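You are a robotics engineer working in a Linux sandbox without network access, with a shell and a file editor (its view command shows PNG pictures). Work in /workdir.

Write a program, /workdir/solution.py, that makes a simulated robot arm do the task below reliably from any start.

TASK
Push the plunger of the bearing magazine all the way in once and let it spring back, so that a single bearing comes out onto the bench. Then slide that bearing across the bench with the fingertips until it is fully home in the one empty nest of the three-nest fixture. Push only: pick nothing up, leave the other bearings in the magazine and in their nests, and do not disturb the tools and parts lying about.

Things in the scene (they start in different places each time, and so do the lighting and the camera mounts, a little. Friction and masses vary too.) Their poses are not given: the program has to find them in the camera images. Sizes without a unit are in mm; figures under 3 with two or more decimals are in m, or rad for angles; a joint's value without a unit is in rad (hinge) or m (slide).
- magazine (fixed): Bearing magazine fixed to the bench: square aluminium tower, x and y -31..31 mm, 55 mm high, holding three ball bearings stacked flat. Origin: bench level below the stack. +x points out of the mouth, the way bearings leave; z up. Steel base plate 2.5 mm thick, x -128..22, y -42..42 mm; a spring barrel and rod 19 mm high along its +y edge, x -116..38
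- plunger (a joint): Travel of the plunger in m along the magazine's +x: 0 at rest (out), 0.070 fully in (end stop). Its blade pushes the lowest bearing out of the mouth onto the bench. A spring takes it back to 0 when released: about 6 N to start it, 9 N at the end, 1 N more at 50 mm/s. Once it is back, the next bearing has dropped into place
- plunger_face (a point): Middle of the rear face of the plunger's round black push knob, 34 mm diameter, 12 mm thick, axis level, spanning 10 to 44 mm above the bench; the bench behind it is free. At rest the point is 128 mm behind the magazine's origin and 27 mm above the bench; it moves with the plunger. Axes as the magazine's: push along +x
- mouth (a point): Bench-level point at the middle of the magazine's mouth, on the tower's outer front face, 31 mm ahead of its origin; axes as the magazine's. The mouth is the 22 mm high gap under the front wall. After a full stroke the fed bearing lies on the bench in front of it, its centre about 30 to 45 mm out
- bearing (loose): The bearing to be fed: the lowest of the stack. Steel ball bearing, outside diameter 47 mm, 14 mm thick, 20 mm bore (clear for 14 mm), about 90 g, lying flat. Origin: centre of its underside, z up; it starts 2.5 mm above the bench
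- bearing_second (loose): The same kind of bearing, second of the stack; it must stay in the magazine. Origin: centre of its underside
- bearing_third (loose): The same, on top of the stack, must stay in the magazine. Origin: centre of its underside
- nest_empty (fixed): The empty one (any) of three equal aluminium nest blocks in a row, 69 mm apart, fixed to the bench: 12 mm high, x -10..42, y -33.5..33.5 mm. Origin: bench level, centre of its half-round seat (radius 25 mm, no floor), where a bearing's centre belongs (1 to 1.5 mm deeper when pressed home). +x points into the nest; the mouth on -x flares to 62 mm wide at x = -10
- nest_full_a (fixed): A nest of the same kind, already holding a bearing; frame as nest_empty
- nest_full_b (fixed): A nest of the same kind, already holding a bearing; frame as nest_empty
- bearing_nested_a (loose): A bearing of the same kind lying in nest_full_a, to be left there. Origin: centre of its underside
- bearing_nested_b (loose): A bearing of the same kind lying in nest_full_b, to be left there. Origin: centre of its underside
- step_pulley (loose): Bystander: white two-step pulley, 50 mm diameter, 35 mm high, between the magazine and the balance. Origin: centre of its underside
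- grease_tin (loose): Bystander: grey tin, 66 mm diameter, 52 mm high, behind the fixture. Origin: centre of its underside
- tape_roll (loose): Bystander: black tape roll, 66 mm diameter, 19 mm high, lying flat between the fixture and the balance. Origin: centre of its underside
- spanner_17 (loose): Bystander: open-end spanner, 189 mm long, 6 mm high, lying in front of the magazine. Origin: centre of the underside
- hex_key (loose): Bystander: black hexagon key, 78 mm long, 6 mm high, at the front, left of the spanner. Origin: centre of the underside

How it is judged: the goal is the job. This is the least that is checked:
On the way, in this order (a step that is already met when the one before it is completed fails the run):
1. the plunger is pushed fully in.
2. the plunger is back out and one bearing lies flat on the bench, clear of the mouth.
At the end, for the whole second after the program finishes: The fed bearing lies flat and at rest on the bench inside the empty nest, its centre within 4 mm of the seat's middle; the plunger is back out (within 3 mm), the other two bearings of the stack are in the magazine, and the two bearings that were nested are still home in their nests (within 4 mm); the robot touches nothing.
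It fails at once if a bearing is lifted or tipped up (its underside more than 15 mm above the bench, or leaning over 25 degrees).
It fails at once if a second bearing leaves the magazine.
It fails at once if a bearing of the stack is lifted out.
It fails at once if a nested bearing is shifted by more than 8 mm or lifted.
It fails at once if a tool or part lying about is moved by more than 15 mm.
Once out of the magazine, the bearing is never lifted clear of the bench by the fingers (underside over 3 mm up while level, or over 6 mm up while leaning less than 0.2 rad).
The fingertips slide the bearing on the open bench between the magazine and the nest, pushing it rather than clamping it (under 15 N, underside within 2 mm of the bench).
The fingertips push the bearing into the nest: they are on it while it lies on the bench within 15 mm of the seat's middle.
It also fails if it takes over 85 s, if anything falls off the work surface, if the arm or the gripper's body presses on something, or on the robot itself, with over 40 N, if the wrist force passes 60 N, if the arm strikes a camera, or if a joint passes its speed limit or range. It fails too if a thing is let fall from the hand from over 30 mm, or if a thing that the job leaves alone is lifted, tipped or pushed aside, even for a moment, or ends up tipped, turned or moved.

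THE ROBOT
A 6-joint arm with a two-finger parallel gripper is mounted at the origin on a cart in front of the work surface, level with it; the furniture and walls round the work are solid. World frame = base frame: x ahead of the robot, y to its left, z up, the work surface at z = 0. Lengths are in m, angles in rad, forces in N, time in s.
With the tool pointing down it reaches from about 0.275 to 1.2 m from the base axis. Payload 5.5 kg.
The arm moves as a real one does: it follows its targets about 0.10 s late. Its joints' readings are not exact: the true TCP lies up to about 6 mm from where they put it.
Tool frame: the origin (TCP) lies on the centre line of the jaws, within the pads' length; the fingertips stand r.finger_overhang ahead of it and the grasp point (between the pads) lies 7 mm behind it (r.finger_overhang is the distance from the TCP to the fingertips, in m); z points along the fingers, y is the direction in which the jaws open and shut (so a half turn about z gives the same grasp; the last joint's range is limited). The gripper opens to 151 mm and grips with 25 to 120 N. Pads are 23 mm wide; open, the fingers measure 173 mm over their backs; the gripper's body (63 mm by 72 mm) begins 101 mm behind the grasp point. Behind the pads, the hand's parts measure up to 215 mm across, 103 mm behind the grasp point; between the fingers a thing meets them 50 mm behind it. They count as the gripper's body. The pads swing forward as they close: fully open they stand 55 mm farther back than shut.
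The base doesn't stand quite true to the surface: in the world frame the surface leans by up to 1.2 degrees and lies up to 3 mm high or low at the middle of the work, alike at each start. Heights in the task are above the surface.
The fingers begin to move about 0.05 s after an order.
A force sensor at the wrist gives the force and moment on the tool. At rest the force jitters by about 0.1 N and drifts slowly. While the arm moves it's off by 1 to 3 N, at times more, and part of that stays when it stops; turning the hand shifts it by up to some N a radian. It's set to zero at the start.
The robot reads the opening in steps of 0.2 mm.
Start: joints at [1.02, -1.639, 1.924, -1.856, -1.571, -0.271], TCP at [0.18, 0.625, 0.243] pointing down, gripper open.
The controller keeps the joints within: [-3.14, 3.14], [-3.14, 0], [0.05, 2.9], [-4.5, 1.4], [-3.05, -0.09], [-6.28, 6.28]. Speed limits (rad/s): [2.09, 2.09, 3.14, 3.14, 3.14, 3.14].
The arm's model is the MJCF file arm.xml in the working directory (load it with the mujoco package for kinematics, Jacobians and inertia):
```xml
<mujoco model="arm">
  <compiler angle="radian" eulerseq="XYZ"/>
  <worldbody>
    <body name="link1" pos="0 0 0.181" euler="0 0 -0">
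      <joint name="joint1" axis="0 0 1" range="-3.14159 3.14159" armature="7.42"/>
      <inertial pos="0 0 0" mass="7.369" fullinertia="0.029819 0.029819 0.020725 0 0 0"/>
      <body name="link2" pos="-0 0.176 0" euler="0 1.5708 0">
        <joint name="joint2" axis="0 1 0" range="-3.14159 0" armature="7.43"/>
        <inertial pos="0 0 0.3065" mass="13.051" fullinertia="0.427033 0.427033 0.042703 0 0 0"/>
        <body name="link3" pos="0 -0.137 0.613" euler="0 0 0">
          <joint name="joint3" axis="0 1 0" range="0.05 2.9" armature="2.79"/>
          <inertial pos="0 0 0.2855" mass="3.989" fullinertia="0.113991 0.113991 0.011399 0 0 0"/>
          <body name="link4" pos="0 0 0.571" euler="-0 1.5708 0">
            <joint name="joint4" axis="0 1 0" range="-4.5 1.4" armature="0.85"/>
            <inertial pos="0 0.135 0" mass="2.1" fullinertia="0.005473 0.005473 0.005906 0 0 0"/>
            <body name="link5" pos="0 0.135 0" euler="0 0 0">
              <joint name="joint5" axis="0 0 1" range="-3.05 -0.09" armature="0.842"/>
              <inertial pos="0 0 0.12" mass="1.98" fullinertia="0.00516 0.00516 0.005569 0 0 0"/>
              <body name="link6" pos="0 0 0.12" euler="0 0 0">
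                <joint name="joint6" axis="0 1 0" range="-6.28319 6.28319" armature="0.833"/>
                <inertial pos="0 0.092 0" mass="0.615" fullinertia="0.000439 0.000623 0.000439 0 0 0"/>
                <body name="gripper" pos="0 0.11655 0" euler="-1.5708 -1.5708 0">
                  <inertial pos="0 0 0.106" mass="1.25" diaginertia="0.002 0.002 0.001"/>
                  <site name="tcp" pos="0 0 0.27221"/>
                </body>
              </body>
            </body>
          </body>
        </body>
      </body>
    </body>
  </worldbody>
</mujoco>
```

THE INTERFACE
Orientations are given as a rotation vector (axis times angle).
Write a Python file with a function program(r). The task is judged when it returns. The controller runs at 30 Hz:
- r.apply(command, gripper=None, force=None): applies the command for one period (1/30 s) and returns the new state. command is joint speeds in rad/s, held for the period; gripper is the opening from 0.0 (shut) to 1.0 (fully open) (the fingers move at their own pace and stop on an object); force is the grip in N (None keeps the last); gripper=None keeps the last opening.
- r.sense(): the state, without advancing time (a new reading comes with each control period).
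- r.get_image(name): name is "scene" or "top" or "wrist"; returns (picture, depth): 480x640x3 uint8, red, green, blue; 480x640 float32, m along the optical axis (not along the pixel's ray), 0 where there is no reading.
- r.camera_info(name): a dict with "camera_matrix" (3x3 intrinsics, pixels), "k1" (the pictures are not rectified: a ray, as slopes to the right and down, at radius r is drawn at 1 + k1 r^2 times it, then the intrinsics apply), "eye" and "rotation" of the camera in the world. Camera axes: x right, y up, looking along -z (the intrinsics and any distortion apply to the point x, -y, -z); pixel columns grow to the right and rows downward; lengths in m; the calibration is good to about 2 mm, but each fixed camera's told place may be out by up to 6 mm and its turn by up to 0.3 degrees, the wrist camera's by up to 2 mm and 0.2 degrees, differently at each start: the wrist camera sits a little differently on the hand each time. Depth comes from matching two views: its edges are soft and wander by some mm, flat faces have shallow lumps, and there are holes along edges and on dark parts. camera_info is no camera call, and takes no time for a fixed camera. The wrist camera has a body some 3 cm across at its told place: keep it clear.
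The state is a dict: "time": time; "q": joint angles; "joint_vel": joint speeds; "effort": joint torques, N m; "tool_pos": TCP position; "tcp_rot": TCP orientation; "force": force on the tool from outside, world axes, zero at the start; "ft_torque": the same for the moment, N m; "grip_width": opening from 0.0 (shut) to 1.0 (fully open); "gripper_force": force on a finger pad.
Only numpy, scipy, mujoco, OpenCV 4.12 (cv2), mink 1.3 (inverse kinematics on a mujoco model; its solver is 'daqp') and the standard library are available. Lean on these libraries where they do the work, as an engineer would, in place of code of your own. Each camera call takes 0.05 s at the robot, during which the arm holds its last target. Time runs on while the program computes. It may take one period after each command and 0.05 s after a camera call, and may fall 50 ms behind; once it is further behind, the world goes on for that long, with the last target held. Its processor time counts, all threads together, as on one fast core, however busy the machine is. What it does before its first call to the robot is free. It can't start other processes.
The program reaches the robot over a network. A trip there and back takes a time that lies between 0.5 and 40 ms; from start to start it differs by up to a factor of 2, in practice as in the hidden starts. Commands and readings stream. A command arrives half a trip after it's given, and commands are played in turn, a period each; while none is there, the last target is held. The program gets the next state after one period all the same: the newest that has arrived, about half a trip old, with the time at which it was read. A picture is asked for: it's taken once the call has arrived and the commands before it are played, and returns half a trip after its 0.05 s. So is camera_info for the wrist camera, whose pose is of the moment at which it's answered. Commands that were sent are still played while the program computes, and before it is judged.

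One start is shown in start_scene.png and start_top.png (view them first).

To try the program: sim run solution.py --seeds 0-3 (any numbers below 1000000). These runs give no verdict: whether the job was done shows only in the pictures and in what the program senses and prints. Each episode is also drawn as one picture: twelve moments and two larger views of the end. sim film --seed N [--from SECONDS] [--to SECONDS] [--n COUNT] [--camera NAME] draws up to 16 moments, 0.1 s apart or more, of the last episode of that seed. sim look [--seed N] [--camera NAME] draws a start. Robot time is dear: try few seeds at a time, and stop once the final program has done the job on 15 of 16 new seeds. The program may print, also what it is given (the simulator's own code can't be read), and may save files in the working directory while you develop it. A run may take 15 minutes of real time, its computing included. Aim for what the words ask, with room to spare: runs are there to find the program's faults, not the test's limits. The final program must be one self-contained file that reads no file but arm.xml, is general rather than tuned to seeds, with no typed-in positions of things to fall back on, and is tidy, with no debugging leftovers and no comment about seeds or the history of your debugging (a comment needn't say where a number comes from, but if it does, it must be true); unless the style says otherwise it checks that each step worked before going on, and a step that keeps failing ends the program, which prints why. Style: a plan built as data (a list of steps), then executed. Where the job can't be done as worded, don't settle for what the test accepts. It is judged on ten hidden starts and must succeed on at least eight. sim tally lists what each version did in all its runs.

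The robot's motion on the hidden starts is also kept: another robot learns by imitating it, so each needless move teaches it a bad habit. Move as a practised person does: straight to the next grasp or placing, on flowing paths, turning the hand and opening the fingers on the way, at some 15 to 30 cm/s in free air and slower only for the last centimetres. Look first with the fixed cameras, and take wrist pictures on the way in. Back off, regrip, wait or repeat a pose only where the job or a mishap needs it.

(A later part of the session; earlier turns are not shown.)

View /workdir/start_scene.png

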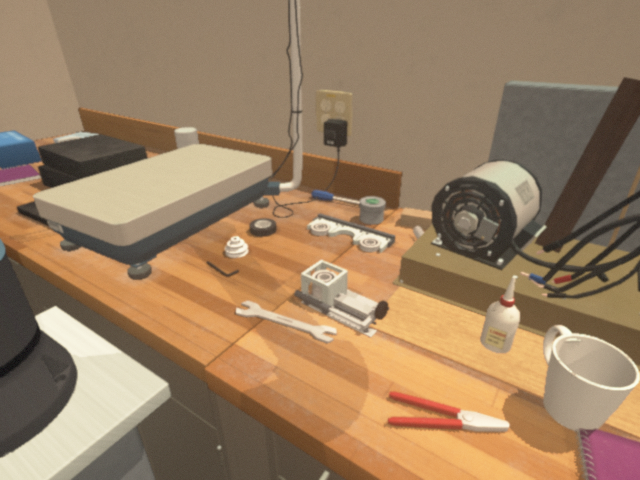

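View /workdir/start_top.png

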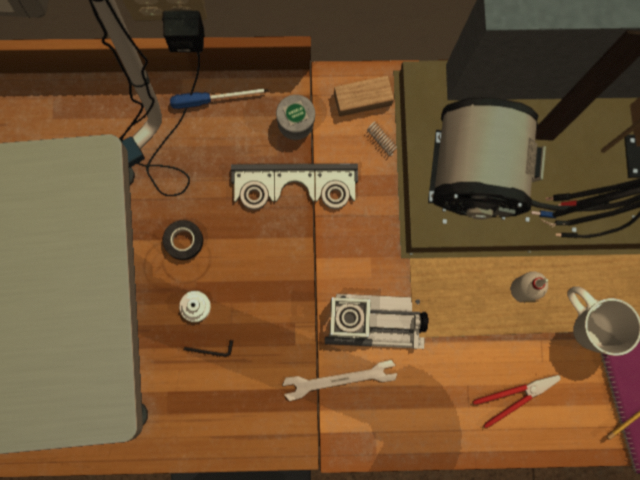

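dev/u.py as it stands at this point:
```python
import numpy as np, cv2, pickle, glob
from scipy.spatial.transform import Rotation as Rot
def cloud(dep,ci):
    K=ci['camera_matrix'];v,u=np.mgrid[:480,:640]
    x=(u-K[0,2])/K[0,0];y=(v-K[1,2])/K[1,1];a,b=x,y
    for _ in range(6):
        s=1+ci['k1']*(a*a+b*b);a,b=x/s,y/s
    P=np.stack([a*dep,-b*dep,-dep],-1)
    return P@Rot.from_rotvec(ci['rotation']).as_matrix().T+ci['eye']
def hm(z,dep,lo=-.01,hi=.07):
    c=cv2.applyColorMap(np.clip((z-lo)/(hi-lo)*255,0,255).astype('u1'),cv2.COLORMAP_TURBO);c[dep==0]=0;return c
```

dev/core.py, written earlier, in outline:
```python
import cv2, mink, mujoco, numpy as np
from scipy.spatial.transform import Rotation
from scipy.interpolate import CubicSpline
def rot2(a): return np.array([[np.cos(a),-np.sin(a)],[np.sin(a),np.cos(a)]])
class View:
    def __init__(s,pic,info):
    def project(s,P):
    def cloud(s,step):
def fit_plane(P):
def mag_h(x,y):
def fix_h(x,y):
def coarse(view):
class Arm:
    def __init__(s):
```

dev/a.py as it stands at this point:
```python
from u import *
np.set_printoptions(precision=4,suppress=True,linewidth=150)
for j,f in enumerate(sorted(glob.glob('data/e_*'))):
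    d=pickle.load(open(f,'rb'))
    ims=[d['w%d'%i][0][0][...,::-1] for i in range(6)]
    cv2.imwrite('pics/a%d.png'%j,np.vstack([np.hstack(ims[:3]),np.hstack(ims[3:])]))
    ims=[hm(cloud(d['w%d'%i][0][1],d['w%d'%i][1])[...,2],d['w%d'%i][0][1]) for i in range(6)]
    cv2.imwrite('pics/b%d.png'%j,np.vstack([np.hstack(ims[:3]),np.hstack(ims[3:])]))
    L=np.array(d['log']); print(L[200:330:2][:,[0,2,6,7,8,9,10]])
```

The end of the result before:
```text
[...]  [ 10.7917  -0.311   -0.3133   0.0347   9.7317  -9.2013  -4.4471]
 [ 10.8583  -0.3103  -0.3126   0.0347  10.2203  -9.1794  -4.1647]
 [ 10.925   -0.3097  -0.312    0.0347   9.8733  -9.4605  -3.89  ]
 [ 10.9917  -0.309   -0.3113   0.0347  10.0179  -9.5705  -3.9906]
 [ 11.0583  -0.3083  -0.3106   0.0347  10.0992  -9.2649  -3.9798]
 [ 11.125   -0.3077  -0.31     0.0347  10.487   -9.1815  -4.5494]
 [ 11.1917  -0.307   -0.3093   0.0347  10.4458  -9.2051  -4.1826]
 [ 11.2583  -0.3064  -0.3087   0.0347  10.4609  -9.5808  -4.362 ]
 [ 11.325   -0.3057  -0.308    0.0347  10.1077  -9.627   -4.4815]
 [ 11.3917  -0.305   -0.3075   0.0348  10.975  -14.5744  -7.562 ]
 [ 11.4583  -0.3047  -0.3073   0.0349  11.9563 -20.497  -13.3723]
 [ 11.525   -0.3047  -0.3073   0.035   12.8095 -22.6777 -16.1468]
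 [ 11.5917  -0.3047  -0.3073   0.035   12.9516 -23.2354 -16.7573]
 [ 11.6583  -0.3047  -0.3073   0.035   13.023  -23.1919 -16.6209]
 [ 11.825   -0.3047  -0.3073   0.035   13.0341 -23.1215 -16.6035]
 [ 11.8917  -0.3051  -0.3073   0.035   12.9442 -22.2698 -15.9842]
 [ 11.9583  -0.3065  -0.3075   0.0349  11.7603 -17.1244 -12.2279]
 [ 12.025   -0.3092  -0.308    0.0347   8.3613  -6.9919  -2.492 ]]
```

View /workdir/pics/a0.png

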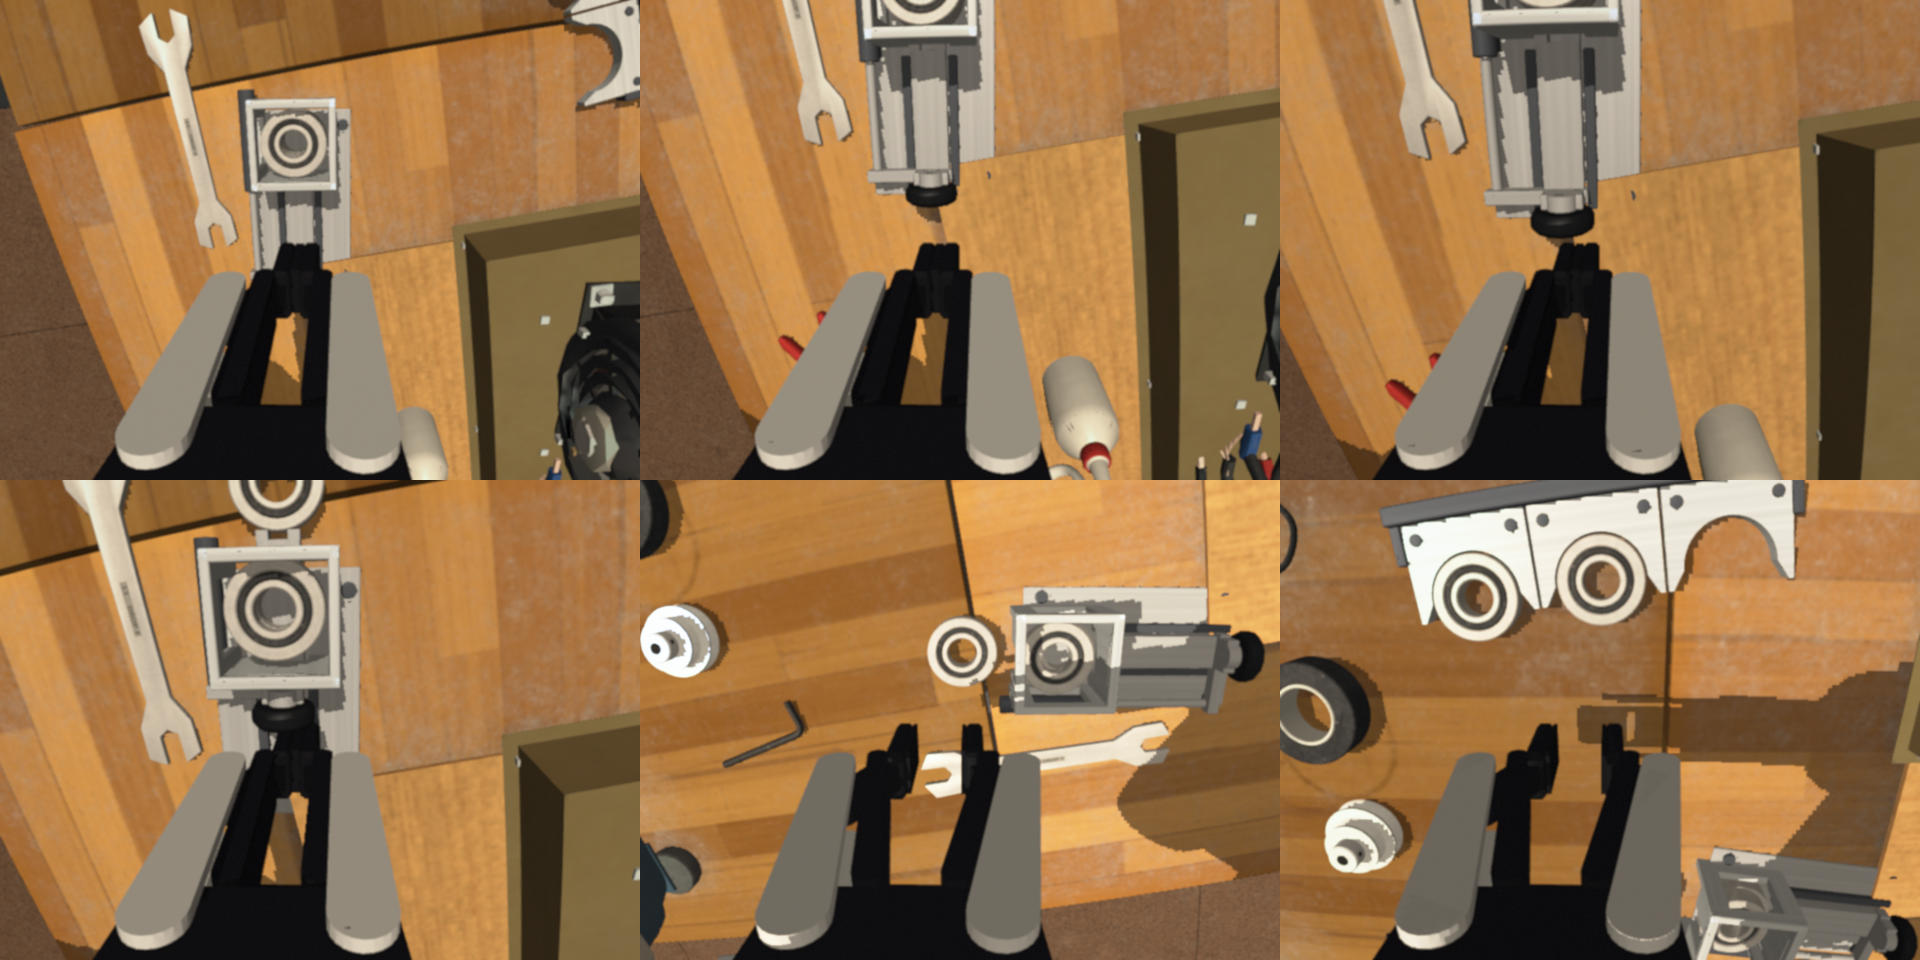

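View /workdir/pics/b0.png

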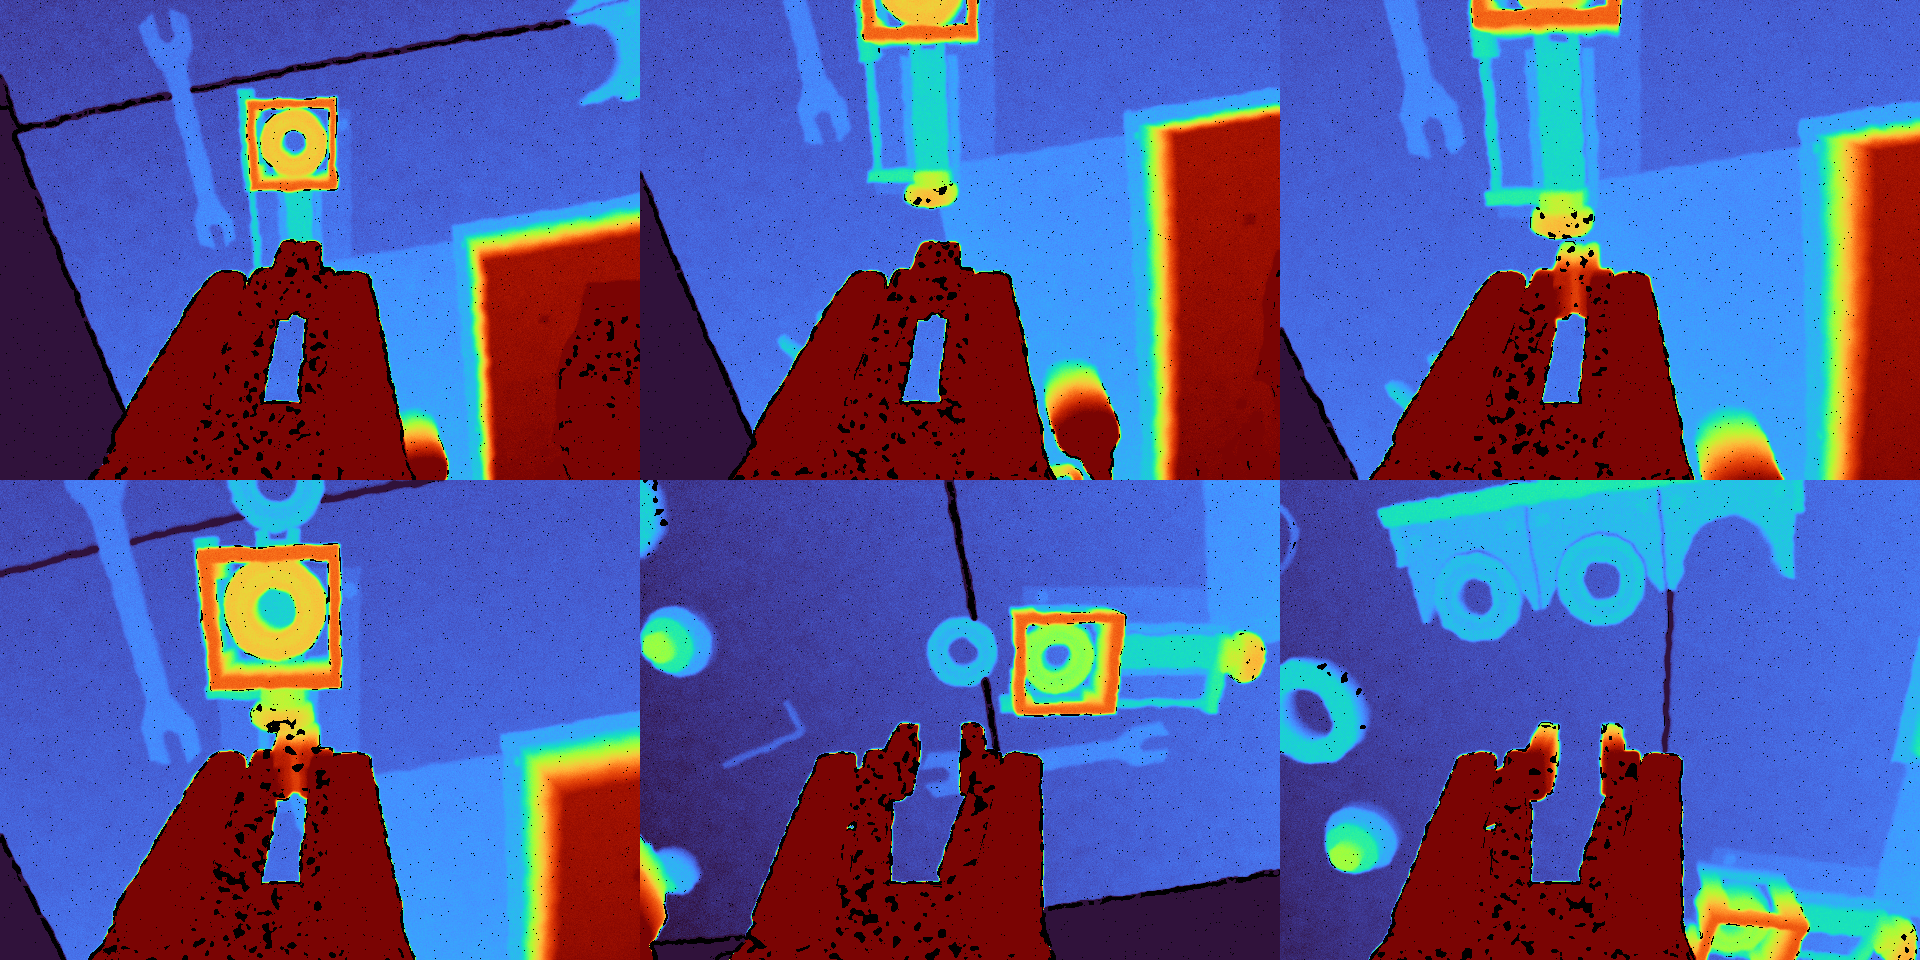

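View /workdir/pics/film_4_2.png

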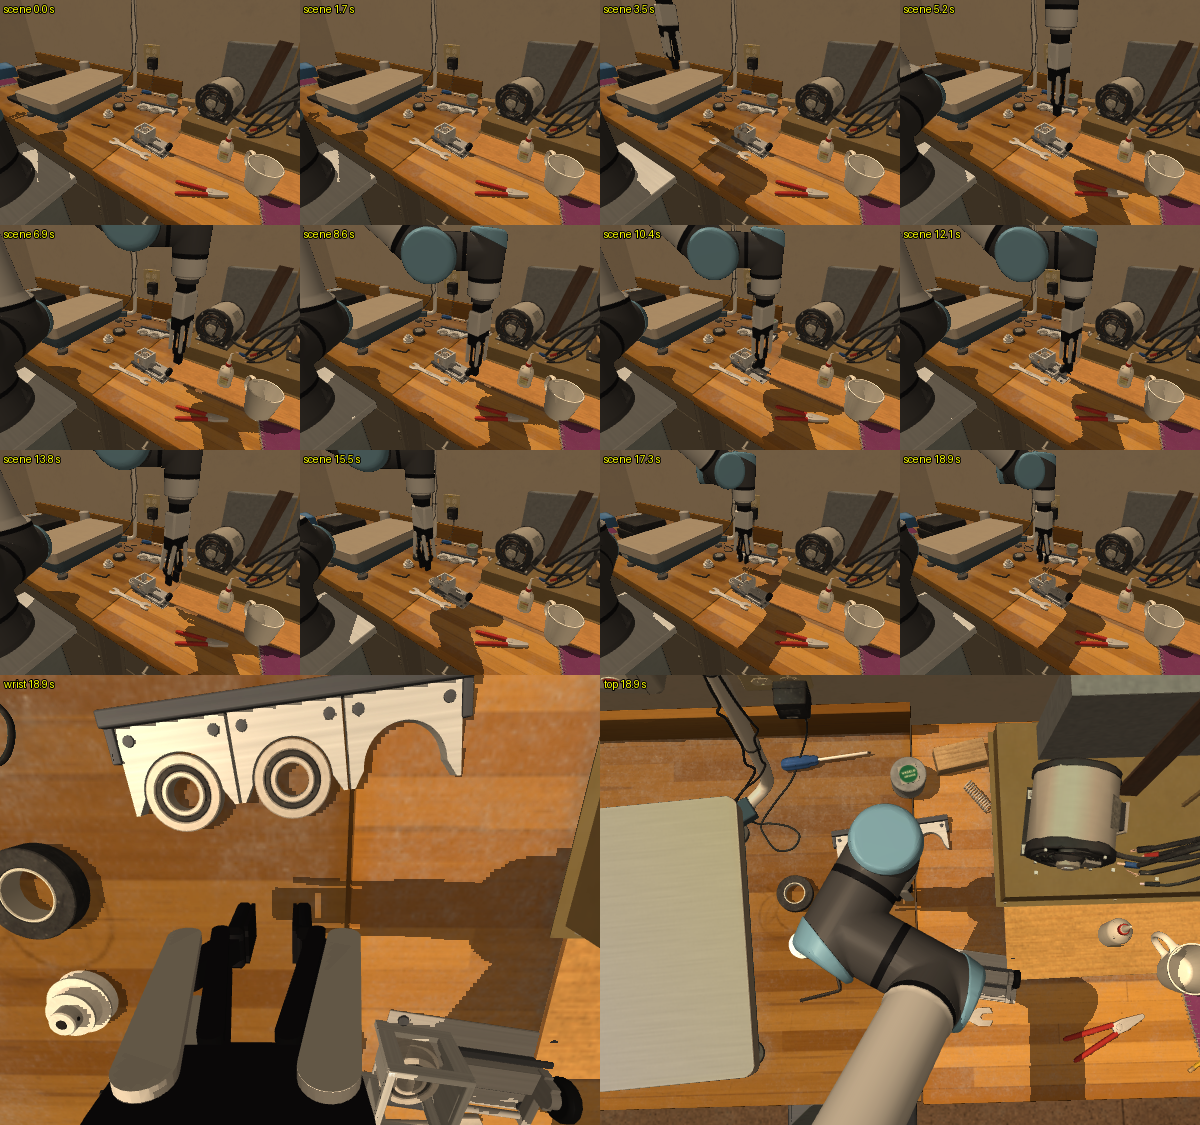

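```bash
cd /workdir; cat > dev/a.py <<'E'
from u import *
from core import *
np.set_printoptions(precision=4,suppress=True,linewidth=150)
rows=[]
for j,f in enumerate(sorted(glob.glob('data/e_*'))):
    d=pickle.load(open(f,'rb'))
    for k in ('w1','w5'):
        (im,dep),ci,s=d[k]; P=cloud(dep,ci)[dep>0]; R=Rot.from_rotvec(s['tcp_rot']).as_matrix(); T=(P-s['tool_pos'])@R*1000
        print(k,s['grip_width']*151,(ci['eye']-s['tool_pos'])@R)
        T=T[(abs(T[:,0])<20)&(abs(T[:,1])<70)]
        for z in range(10,-100,-6):
            t=T[abs(T[:,2]-z)<3]
            if len(t)>10: print(z,len(t),np.percentile(t[:,1],[1,99]).round(1),np.percentile(t[:,0],[50,90]).round(1))
    row=[]
    for k,h in (('w4',.014),('w4',.055),('w5',.013)):
        v=View(*d[k][:2]);P=v.cloud(4);P=P[(P[:,1]>-.3)&(P[:,0]>.28)];pl=fit_plane(P);print(pl)
        c=d[k][2]['tool_pos'][:2]+([.06,-.03] if k=='w4' else [.09,0])
        g=(np.arange(640)-320)*.0004;X,Y=np.meshgrid(c[0]-g,c[1]-g,indexing='ij');uv=v.project(np.stack([X,Y,X*pl[0]+Y*pl[1]+pl[2]+h],-1))
        row.append(cv2.remap(v.rgb[...,::-1],uv,None,cv2.INTER_CUBIC))
    rows.append(np.hstack(row))
cv2.imwrite('pics/a.png',np.vstack(rows))
E
python dev/a.py
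```

View /workdir/pics/a.png

```text
w1 0.0 [ 0.0941  0.0162 -0.2127]
10 40 [-21.9  15.9] [ 9.6 10.8]
4 121 [-51.5  16.5] [10.7 11.6]
-2 144 [-21.7  15.2] [11.  11.7]
-8 139 [-21.9  19.6] [10.9 11.8]
-14 169 [-38.5  23.5] [11.2 12. ]
-20 218 [-45.8  19.1] [11.  12.1]
-26 668 [-22.9  14.7] [ 5.9 11.4]
-32 906 [-22.3  16.4] [ 5.3 11.9]
-38 534 [-35.4  23.7] [ 5.9 12.8]
-44 464 [-34.2  29.1] [11.9 13.9]
-50 510 [-34.9  32.1] [12.5 19.4]
-56 628 [-32.2  31.4] [12.8 19.8]
-62 782 [-34.9  32. ] [12.5 19.9]
-68 763 [-35.1  31.9] [12.5 19.9]
-74 963 [-34.6  32.4] [12.8 19.8]
-80 1050 [-37.2  32. ] [12.9 19.8]
-86 1173 [-35.8  34.7] [13.  19.8]
-92 1281 [-37.2  32.7] [14.6 19.8]
-98 1467 [-33.4  32.5] [19.1 19.8]
w5 24.224084880636607 [ 0.0941  0.0162 -0.2127]
10 118 [-63.3  43.4] [ 0.2 10. ]
4 156 [-65.8  53.4] [ 7.6 11.4]
-2 220 [-45.9  32.3] [10.6 11.8]
-8 266 [-41.1  30.9] [10.4 11.7]
-14 270 [-46.9  30.8] [10.5 11.6]
-20 348 [-42.7  38.3] [10.1 11.8]
-26 577 [-43.7  35. ] [ 6.7 11.6]
-32 959 [-36.6  29.2] [ 6.4 11.6]
-38 492 [-50.5  38.7] [ 9.  12.6]
-44 382 [-45.9  45.7] [11.8 14.2]
-50 495 [-48.1  43.7] [12.4 19.2]
-56 770 [-44.6  44.3] [12.2 19.8]
-62 864 [-45.3  42.8] [12.3 19.8]
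-68 803 [-45.5  41.5] [12.3 19.8]
-74 924 [-44.5  40.7] [12.4 19.9]
-80 925 [-41.7  40.5] [12.5 19.9]
-86 1115 [-44.3  39.6] [12.6 19.9]
-92 1300 [-40.8  38.5] [12.9 19.9]
-98 1440 [-40.3  37.6] [14.8 19.8]
[-0.0021 -0.0197 -0.0051]
[-0.0021 -0.0197 -0.0051]
[ 0.0015 -0.0184 -0.0056]
w1 0.0 [ 0.0941  0.0162 -0.2127]
10 50 [-29.   28.4] [10.4 11.6]
4 105 [-25.7  38.3] [12.2 13.4]
-2 163 [-51.9  16.5] [12.6 13.4]
-8 192 [-47.9  18.9] [12.6 13.5]
-14 211 [-44.6  16.4] [12.6 13.7]
-20 232 [-41.3  15.8] [12.5 13.3]
-26 534 [-25.8  16.3] [ 6.4 12.9]
-32 881 [-37.6  16.3] [ 7. 13.]
-38 563 [-39.2  36. ] [ 6.7 14.4]
-44 532 [-33.5  34.1] [11.8 14.6]
-50 439 [-39.8  33.2] [13.7 15.1]
-56 462 [-36.7  34.3] [13.7 15. ]
-62 581 [-38.4  33.2] [13.7 14.9]
-68 591 [-35.7  32.5] [13.7 14.8]
-74 628 [-34.9  34.6] [13.7 14.9]
-80 605 [-36.9  33.7] [13.5 14.8]
-86 710 [-36.7  33.7] [13.6 14.7]
-92 719 [-36.4  32. ] [13.9 15.4]
-98 707 [-36.   32.8] [14.  14.9]
w5 24.224084880636607 [ 0.0941  0.0162 -0.2127]
10 99 [-50.3  56.9] [ 1.5 11.8]
4 162 [-62.5  55.7] [ 9.2 13.4]
-2 203 [-52.6  55.3] [11.7 13.7]
-8 225 [-45.7  33.8] [11.9 13.6]
-14 259 [-33.8  26.5] [12.3 13.5]
-20 231 [-42.2  39.1] [ 8.3 13. ]
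-26 473 [-47.9  35.6] [ 8.4 13.1]
-32 825 [-38.7  28.8] [ 8.1 13.1]
-38 509 [-44.5  32.4] [ 7.4 14.2]
-44 392 [-47.9  43.3] [13.7 15.8]
-50 455 [-50.4  43.5] [13.7 14.5]
-56 552 [-47.   43.6] [13.2 14.5]
-62 649 [-50.1  42.8] [12.7 14.3]
-68 566 [-46.4  42.7] [13.4 14.3]
-74 551 [-46.9  41.8] [13.4 14.5]
-80 653 [-43.8  41. ] [13.9 14.7]
-86 742 [-41.4  40.2] [14.  14.9]
-92 695 [-42.   39.1] [13.9 14.8]
-98 790 [-40.4  39.5] [13.9 14.8]
[-0.0042 -0.0177 -0.0034]
[-0.0042 -0.0177 -0.0034]
[ 0.0003 -0.0153 -0.0039]
```

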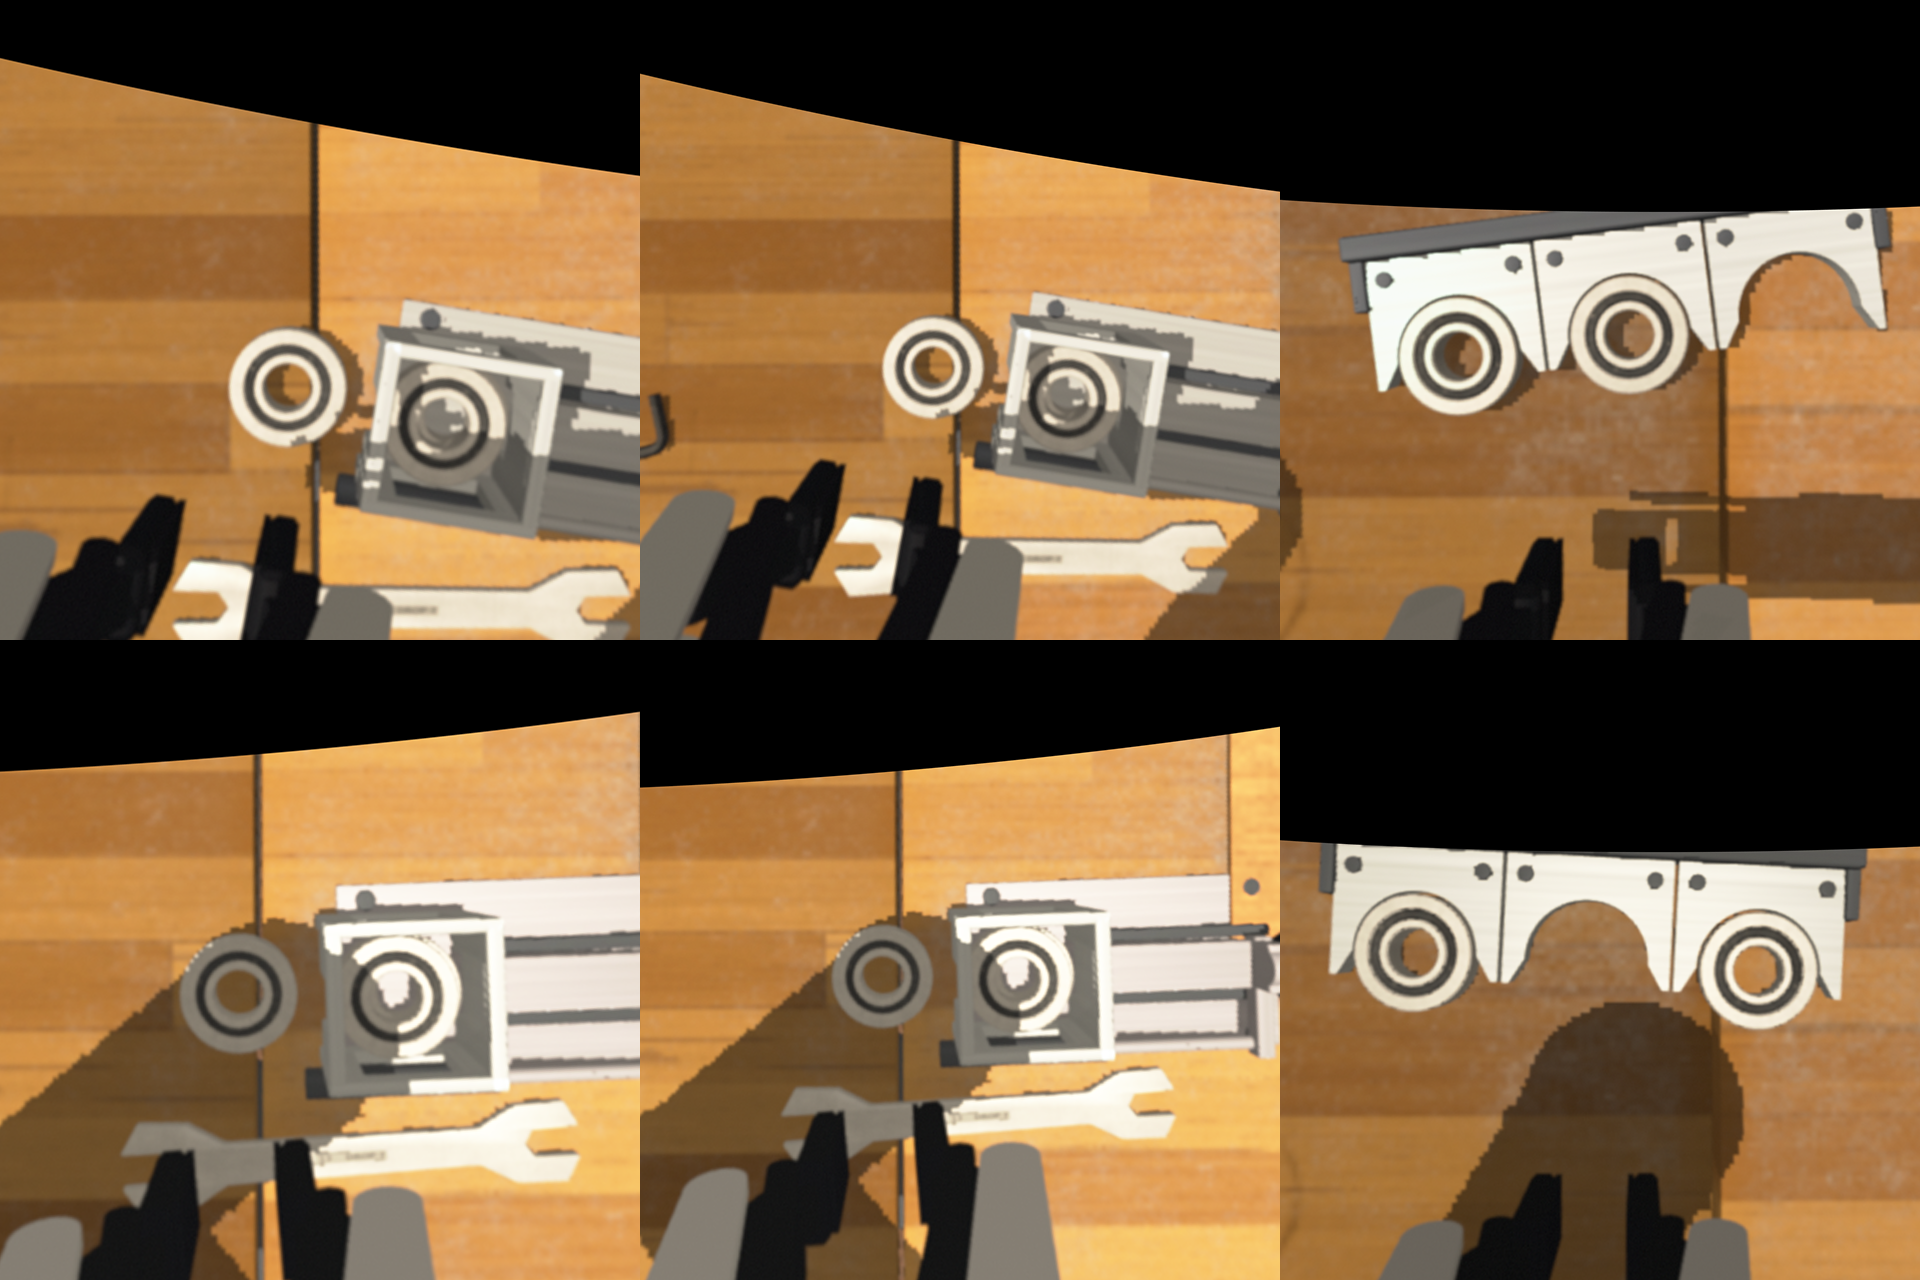

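```bash
cd /workdir; cat > dev/a.py <<'E'
from u import *
from core import *
np.set_printoptions(precision=1,suppress=True,linewidth=250)
d=pickle.load(open(sorted(glob.glob('data/e_*'))[0],'rb'))
out=[]
for k in ('w1','w5'):
    v=View(*d[k][:2]); s=d[k][2]; R=Rot.from_rotvec(s['tcp_rot']).as_matrix()
    Z,Y=np.meshgrid(np.arange(-400,100)*.0002,np.arange(-300,300)*.0002,indexing='ij')
    im=cv2.remap(v.rgb[...,::-1],v.project(np.stack([0*Z+.012,Y,Z],-1)@R.T+s['tool_pos']),None,cv2.INTER_CUBIC)
    im=((im/255)**.5*255).astype('u1'); im[::50]=(255,0,0); im[:,::50]=(255,0,0); im[400]=im[:,300]=(0,0,255); out.append(im)
cv2.imwrite('pics/a.png',np.hstack(out))
def ras(k,pl,c,a,xs,ys):
    P=View(*d[k][:2]).cloud(1); h=P[:,2]-P[:,:2]@pl[:2]-pl[2]; L=(P[:,:2]-c)@rot2(a)*1000; ok=h<.065
    from scipy.stats import binned_statistic_2d as B
    H=B(L[ok,0],L[ok,1],h[ok]*1000,'median',[xs,ys])[0]
    print('    ',' '.join('%3d'%y for y in (ys[1:]+ys[:-1])/2))
    for x,row in zip((xs[1:]+xs[:-1])/2,H): print('%4d'%x,' '.join('  .' if np.isnan(z) else '%3d'%round(z) for z in row))
P=View(*d['w4'][:2]).cloud(1);pl=np.array([-0.0021,-0.0197,-0.0051]);h=P[:,2]-P[:,:2]@pl[:2]-pl[2]
Q=P[(abs(h-.055)<.003)&(P[:,1]>-.3)&(P[:,1]<-.1)&(P[:,0]<.5)&(P[:,0]>.35)];print(np.median(h[(abs(h-.055)<.005)&(P[:,1]>-.3)])*1000);c,sz,a=cv2.minAreaRect((Q[:,:2]*1000).astype('f4'));print(c,sz,a)
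ras('w4',pl,np.array(c)/1000,np.radians(a),np.arange(-136,100,4),np.arange(-52,53,4))
P=View(*d['w5'][:2]).cloud(1);pl=np.array([0.0015,-0.0184,-0.0056]);c=d['w5'][2]['tool_pos'][:2]+[.09,0]+(320-np.array([334,348]))*.0004
ras('w5',pl,c,np.radians(9.3),np.arange(-30,63,3),np.arange(-114,115,4))
E
python dev/a.py
```

View /workdir/pics/a.png

```text
54.02774346415336
(420.9800109863281, -198.97259521484375) (71.86055755615234, 144.5003662109375) 6.729001045227051
     -50 -46 -42 -38 -34 -30 -26 -22 -18 -14 -10  -6  -2   2   6  10  14  18  22  26  30  34  38  42  46  50
-134  -1  -1  -1  -1  -1  -1  -1  -1  -1  -1  -1  -1  -1   1   .   .   .   .   .   .   . -311   .   .   .   .
-130  -1  -1  -1  -1  -1  -1  -1  -2  -1  -1  -1  -1  -1   1   .   .   .   .   .   .   .   .   .   .   .   .
-126  -1  -1  -1  -1  -1   0  -1  -1  -1  -1   0   0   0   1  29   .   .   .   .   .   .   .   .   .   .   .
-122  -1  -1  -1  -1  -1   0  -1  -1  -1  -1   0  -1   0   6  37   .   .   .   .   . -278 -287   .   .   .   .
-118  -1  -1  -1  -1  -1  -1  -1  -1  -1   0   0  -1   0  20   .   .   .   .   .   .   .   .   .   .   .   .
-114  -1  -1  -1  -1  -1  -1  -1  -1   0   0  -1  -1   0   .  56   .   .   .   .   .   .   .   .   .   .   .
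-110   0   0  -1  -1  -1  -1  -1  -1  -1  -1  -1  -1   1   .  61   .   .   .   .   . -133   .   .   .   .   .
-106  -1  -1  -1  -1  -1  -1  -1  -1  -1  -1  -1   0   1   .   .   .   .   .   .   .   .   .   .   .   .   .
-102  -1  -1  -1  -1   0  -1  -1  -1  -1  -1  -1   0   9  37   .   .   .   .   .   . -223   .   .   .   .   .
 -98  -1  -1  -1  -1   0   0  -1  -1  -1  -1  -1   0  11  39   .   .   .   .   .   .   .   .   .   .   .   .
 -94   3   2   2   1   1   1   0   0   0   0   0   2  33   .   .   .   .   .   . -201 -149   .   .   .   .   .
 -90   4   5   5   4   4   4   4   4   4   5   3   3  42   .   .   .   .   .   .   . -178   .   .   .   .   .
 -86   5   5   5   5   4   4   5   5   5   5   5  11   .   .   .   .   .   .   . -72   .   .   .   .   .   .
 -82   5   5   5   5   5   4   4   5   5   5   5  15  29   .   .   .   .   .   . -71   .   .   .   .   .   .
 -78   1   2   2   3   4   4   4   5   5   5   5   .   .   .   .   .   .   . -61 -49   .   .   .   .   .   .
 -74  -1   0   0   0  -1   0   1   1   2   4   3   3   1   .   .   .   .   .   . -34   .   .   .   .   .   .
 -70  -1  -1  -1   0   0  -1   0  -1  -1  -1   0   0   0   0   0   0  -1   0 -22 -41   .   .   .   .   .   .
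 -66  -1  -1  -1  -1  -1  -1  -1  -1  -1  -1  -1  -1  -1  -1  -1  -1   0   0  -8 -26   .   .   .   .   .  39
 -62  -1  -1  -1  -1  -1   0  -1  -1  -1  -1  -1  -1  -1  -1   0  -1  -1  -1 -26  -4   1   .   .   .   .  16
 -58   0   0  -1  -1  -1   0  -1  -1  -1  -1  -1  -1  -1  -1  -1  -1  -1  -1 -27  -1   2   .   .   .   .   5
 -54   7   8   4   1   0   0   0   0  -1  -1  -1  -1  -1  -1  -1  -1  -1  -1 -14  -1  16   .   .   .  41   0
 -50  19   .  13   9  11   5   1   0   0   0  -1   0  -1   0  -1  -1   0  -1  -6   0   .   .   .   .   9  -1
 -46  33   .  19   .   .   .  13  11   3   5   1   0   0   0  -1  -1   0  -1 -10   1   .   .   .   .   1  -1
 -42  35  37  28  34   .  18   .  14  14   .   .  11   4   1  -1  -1  -1  -3  -5   0   .   .   .   7  -1  -1
 -38  47  47  16  39   .   .  29   .  29   .  17  15  13   7   2   0  -1  -8  -8   0   0   0   .   9   0  -1
 -34  54  21  15  15  16  17  17   .   .  30   .   .  26  15   9   6  -1 -10  -3   0   0   0   0   0   0  -1
 -30  35  37  52  53  53  26  15  16  16  19  45   .   .  19  18  10  -1 -12  -2   0   0   0   0   0  -1  -1
 -26  12  16  24  50  51  52  53  51  16  16  48  44  40  22  18  10  -1   .  -1  -1   0   0   0  -1  -1  -1
 -22  20  25  28  29  30  30  29  50  52  48  52  54  52  16  13   1  -2 -48  -2  -1   0   0  -1  -1   0   0
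 -18  27  29  30  29  29  29  29  30  28  13  33  52  54  16  -1  -1  -2 -11  -1   0  -1  -1  -1   0   0   0
 -14  30  29  28  28  28  29  29  29  30  24  22  54  53   0  -1  -1  -3 -10  -1   0   0  -1  -1   0   0   0
 -10  30  29  28  18  13  20  29  29  29  29  32  54  43  -1  -1   0  -2  -1   3   5   1   0   0   0  -1   0
  -6  29  28  21   2   2   5  19  29  28  30  39  54  35  -1  -1   0   5  10  13  13  12   8   5   0   0   0
  -2  29  29   5   2   2   6  18  29  29  30  44  53  29  -1   0   8  13  13  13  13  14  14  13   7   1   0
   2  29  29  19   6   5  13  21  29  29  33  54  42  -1   0   6  13  13  12  12  13  13  13  14  13   7   0
   6  30  29  29  24  19  23  28  29  29  38  52  39   0   0  13  13  12  13  11  10  13  13  13  14  12   1
  10  30  29  29  29  29  29  29  29  30  44  54   0   0   5  14  12  13   1   0  -1   1  13  12  13  12   3
  14  29  30  29  29  29  29  30  29  31  49  53  -1   0  12  13  12  12  -1  -1   0   0   8  13  13  13   4
  18  29  32  31  30  30  31  29  27  30  54  36   0   0  11  13  12  13   1   0   0   0   6  13  13  13   4
  22  53  51  48  40  34  32  26  19  40  54  31   0   0  10  13  12  13   8   0   0   0  12  12  13  13   2
  26  18  38  53  54  53  53  45  39  46  54  20   0   0   2  13  13  13  12   8   7  12  12  12  13  12   0
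  30   2   2   4  14  28  51  54  54  54  53  -1  -1   0   0   7  13  13  12  12  12  12  12  13  13   2   0
  34   2   2   2   5   4   3  24  41  44  47   0   0   0   0   0   6  13  13  13  12  12  13  13   2   0  -1
  38   1   2   3   5   4   2   2   0   0   2   0  -1   0   0   0  -7   1  11  13  13  13   9   1   0   0   0
  42   0   0   0   1   2   2   1   0   0   0   0  -1  -1   0   0 -11  -1   0   0   0   0   0   0   0   0   0
  46  -1   0  -1   0   0   0   0  -1  -1  -1   0   0  -1  -1  -1 -177  -1   0   0   0   0   0   0   0   0   0
  50  -1   0   0   0   0   0  -1   0   0  -1   0   0  -1  -1  -1 -25  -1   0   0   0   0   0   0   0   0   0
  54   0  -1  -1   0   0   0   0   0   0  -1  -1   0   0   0  -2 -15   0   0   0   0   0   0   0   0   0   0
  58   0  -1  -1   0   0   0   0  -1   0  -1   0   0  -1  -1  -5 -13   0   0  -1   0   0   0   0   0   0   0
  62   0   0  -1   0  -1  -1   0  -1   0   0   0   0  -1  -1 -12  -7   0   0   0  -1   0   0   0   0  -1   0
  66   0   0   0   0   0  -1  -1   0   0   0   0  -1  -1   0  -6  -5   0   0   0   0   0   0   0   0   0   0
  70   0   0   0   0   0   0   0  -1   0   0   0  -1  -1   0  -6  -1   0   0   0   0   0  -1   0   0   0   0
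  74   0   0   0   0   0   0   0   0   0  -1   0   0   0   0  -3  -2   0   0   0   0   0  -1   0   0   0   0
  78   0   0   0   0   0   0   0   0   0   0  -1   0  -1   0  -4  -1   0   0   0   0   0   0   0   0   0   0
  82   0   0   0   0   0   0   0   0   0   0   0   0   0   0  -9  -1  -1  -1   0   0   0   0   0   0   0   0
  86   0   0   0   0   0   0   0   0   0   0   0   0  -1   0 -22  -1   0   0   0   0   0   0   0   0   0   0
  90   0   0   0  -1   0   0   0   0   0   0   0  -1   0  -1 -22   0   0   0   0   0   0   0   0   0   0   0
  94   0   0   0  -1   0   0   0   0   0   0   0   0   0  -1 -10   0   0  -1   0   0   0   0   0   0   0   0
     -112 -108 -104 -100 -96 -92 -88 -84 -80 -76 -72 -68 -64 -60 -56 -52 -48 -44 -40 -36 -32 -28 -24 -20 -16 -12  -8  -4   0   4   8  12  16  20  24  28  32  36  40  44  48  52  56  60  64  68  72  76  80  84  88  92  96 100 104 108 112
 -28   0   0   0   0   0   0   0   0   0   0   0   0   0   0   0   0   0   0  -1  -9   0   0   0   0   0   0  -1   0   0   0  -1   0   0  -1  -1   0   0   0   0   0   0   0   0   0   0   0   0   0   0   0   0   0   0   0   0   0   0
 -25   0   0   0   0   0   0   0   0   0   0   0   0   0   0   0   0   0   0  -1  -5   0   0   0   0   0   0   0   3   3   2   0   0  -1   0   0   0   0  -1   0   0   0   0   0   0   0   0   0   0   0   0   0   0   0   0   0   0   0
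 -22   0   0   0   0   0   0   0   0   0   0   0   0   0   0   0   0   0   0  -1  -7   0   0   0   0   0   2  12  13  13  13  11   3   0   0   0   0   0   0   0   0   0   0   0   0   3   4   2   1   1   0   0   0   0   0   0   0   0
 -19   0   0   0   0   0   0  -1   0   0   0   0   0   0   0   0   0   0   0  -1  -8   0   0   0   0   2  13  14  14  14  14  14  13   3   0   0   0   0  -1   0   0   0   0   1  11  13  14  13  13   9   5   1   0   0   0   0   0   0
 -16   0   0   0   0   0   0   0   0   0   0   0   0   0   0   0   0   0   0  -3  -3   0   0   0   1  12  14  13  12  12  13  13  13  12   1   0   0   0   0   0   0   0   2  12  14  14  14  14  14  14  10   2   0   0   0   0   0   0
 -13   0   1   8   4   0   0   0   0   0   0   0   0   0   0   0   0   0   0  -1  -3   0   0   0   8  14  13  12  13  13  13  13  13  14   8   0   0   0   0   0   0   1  13  14  13  13  12  13  13  14  14   7   1   0   0   0   0   0
 -10   0   0   8  12   1   0   0   0   0   0   0   0   0   0   0   0   0   0   7   5   6   0   0  13  13  12  13  12  10  13  14  12  14  13   1   0   0   3   2   0   7  14  13  12  13  14  13  12  13  14  13   8   1   0   0   0   0
  -7   0   1   8  12   6   0   0  -1   0   0   0   0   0   0   0   0   0   1  11  10  11   3   1  14  13  13   6   0   0   0  13  12  13  14   4   0  10  10   8   0  11  14  12  13  13  10  12  13  13  14  14  10   2   0   0   0   0
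  -4   0   1   9  12  10   0  -1   0   0   0   0   0   0   0   0   0   0   7  12  11  11  10   3  14  13  13   0   0   0   0   8  13  13  14   7   5  11  11  11   4  14  13  12  13   4   0   0   8  13  13  14  10   3   7   7   1   0
  -1   0   1   9  12  11   0   0   0  -1   0   0   0   0   0   0   0   0  11  12  11  12  12   9  14  12  13   0   0   0   0   2  13  12  14   7  12  11  11  12   8  13  13  13  11   1   0   0   2  13  13  14  10   7  11   8   1   0
   1   0   1  10  12  11   1   0   0   0   0   0   0   0   0   0   0   0  11  12  10  12  12  10  14  13  13   0   0   0   0   1  13  12  14  11  12  11  11  12  11  14  12  13  11   1   0   0   0  11  12  13  12  11  12   8   1   0
   4   0   1   9  12  12   3   0  -1   0   0   0   0   0   0   0   0   1  11  12   9  12  12   9  14  12  13   0   0   0   0   9  13  13  14  11  12  11  11  12  11  14  13  13  10   0   0   0   0  10  12  14  13  12  12   7   1   0
   7   0   1  11  12  12   9   0   0   0   0   0   0   0   0   0   0   8  12  12   8  11  12   9  14  12  12  12   1   0   0  13  12  13  14  11  12  11  11  12  11  14  13  13  10   1   0   0   3  13  13  14  13  12  12   7   0   0
  10   0   2  11  12  12  12   2   0   0   0   0   0   0   0   0   1  11  12  12   8  12  12  11  13  13  12  12  14  13  13  13  12  14  12  12  12  11  11  12  11  13  13  13  13   8   1   0  11  13  13  14  12  12  12   8   1   0
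  13   0   2  11  12  12  12   7   0   0   0   0   0   0   0   0   5  12  12  12   9  12  12  12   8  14  13  12  13  13  13  12  13  13  11  12  12  11  11  12  12  11  14  12  13  13  13  13  13  13  13  13  12  12  11   8   0   0
  16   0   5  11  12  12  12  12   4   0   0   0   0   0   0   2  11  12  12  12   8  12  12  12  10  13  14  13  13  12  13  13  14  12  12  12  12  12  11  12  11  11  14  14  13  12  12  13  12  13  14  12  12  12  11   8   0   0
  19   6  12  13  12  12  12  12  12   6   0   0   0   1   5  11  12  12  12  12   8  12  12  12  12  10  12  14  14  14  14  14  12  11  12  12  12  12  12  12  12  11  10  14  14  13  12  13  13  14  12  12  12  12  12   6   0   0
  22   7  13  13  12  12  12  12  12  12  11   9  11  12  12  12  12  12  12  12   8  12  12  12  12  12  10   7  11  12   9   9  12  12  12  12  12  11  11  12  12  12  11   9  13  14  14  14  14  12  11  12  12  12  12   9   1   0
  25   8  13  13  12  12  12  12  12  12  12  12  12  12  12  12  12  12  12  12   8  12  12  12  12  12  12  12  11  11  11  12  12  12  12  12  12  11  12  12  12  12  12  12   7   9   8  11  11  12  12  12  12  12  11  10   3   0
  28   8  13  13  12  13  12  12  12  12  12  12  12  12  12  12  12  12  12  12   8  12  12  11  12  12  12  12  12  12  12  12  12  12  12  12  12  10  12  12  12  12  12  12  12  11  12  12  12  12  12  12  12  12  12  14  10   3
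  31   5  13  13  13  13  12  12  12  12  12  12  12  12  12  12  12  13  14  12   8  12  14  12  12  12  12  12  12  12  12  12  12  12  12  12  12  10  12  12  12  12  12  12  12  12  12  12  12  12  12  12  12  12  12  13   8   1
  34   6  13  12  12  12  12  12  12  12  12  12  12  12  12  12  12  12  13  12   8  12  14  13  12  12  12  12  12  12  12  12  12  12  12  14  13  11  12  13  13  12  12  12  12  12  12  12  12  12  12  12  13  13  13  14   9   1
  37   .   .   .   .   .   .  12  12  12  12  12  12  11  12  12  12  12  12  12   9  12  12  12  12  12  12  12  12  12  12  12  11  12  12  13  12   9  12  13  12  12  12  12  12  12  12  12  12  12  12  12  14  13  13  14   7   1
  40   .   .   .   .   .   .   .   .   .   .   .  12  12  13  15  16  16  15  17  17  18  16  16  13  13  13  12  12  12  13  13  12  12  12  12  12   9  12  12  12  12  12  12  12  12  12  12  12  12  12  12  13  12  13  14   9   1
  43   .   .   .   .   .   .   .   .   .   .   .   .   .   .   .   .   .   .  19  20  20  20  19  20  19  19  19  19  20  20  20  19  19  18  19  19  17  16  17  19  18  17  16  16  14  14  14  13  13  13  12  12  12  13  14   9   1
  46   .   .   .   .   .   .   .   .   .   .   .   .   .   .   .   .   .   .   .   .   .   .   .  19  19  19  20  20  20  20  20  20  20  20  20  20  20  20  20  20  20  20  20  20  20  20  20  20  20  20  19  19  19  19  18  10   2
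  49   .   .   .   .   .   .   .   .   .   .   .   .   .   .   .   .   .   .   .   .   .   .   .   .   .   .   .  19  19  20  20  20  20  20  20  20  20  20  20  20  20  20  20  20  20  20  20  20  20  20  20  20  20  20  19  13   7
  52   .   .   .   .   .   .   .   .   .   .   .   .   .   .   .   .   .   .   .   .   .   .   .   .   .   .   .   .   .   .   .   .  19  19  17  19  19  20  19  19  19  19  19  19  19  20  20  20  20  20  20  20  20  20  20  16   8
  55   .   .   .   .   .   .   .   .   .   .   .   .   .   .   .   .   .   .   .   .   .   .   .   .   .   .   .   .   .   .   .   .   .   .   9   6   8  10   9   8   8   8   8  10  13  13  12  12  14  14  17  16  16  17  18  13   7
  58   .   .   .   .   .   .   .   .   .   .   .   .   .   .   .   .   .   .   .   .   .   .   .   .   .   .   .   .   .   .   .   .   .   .   .   .   2   2   1   0   0   0   1   0   0   1   1   1   1   1   2   2   4   6   4   5   4
```

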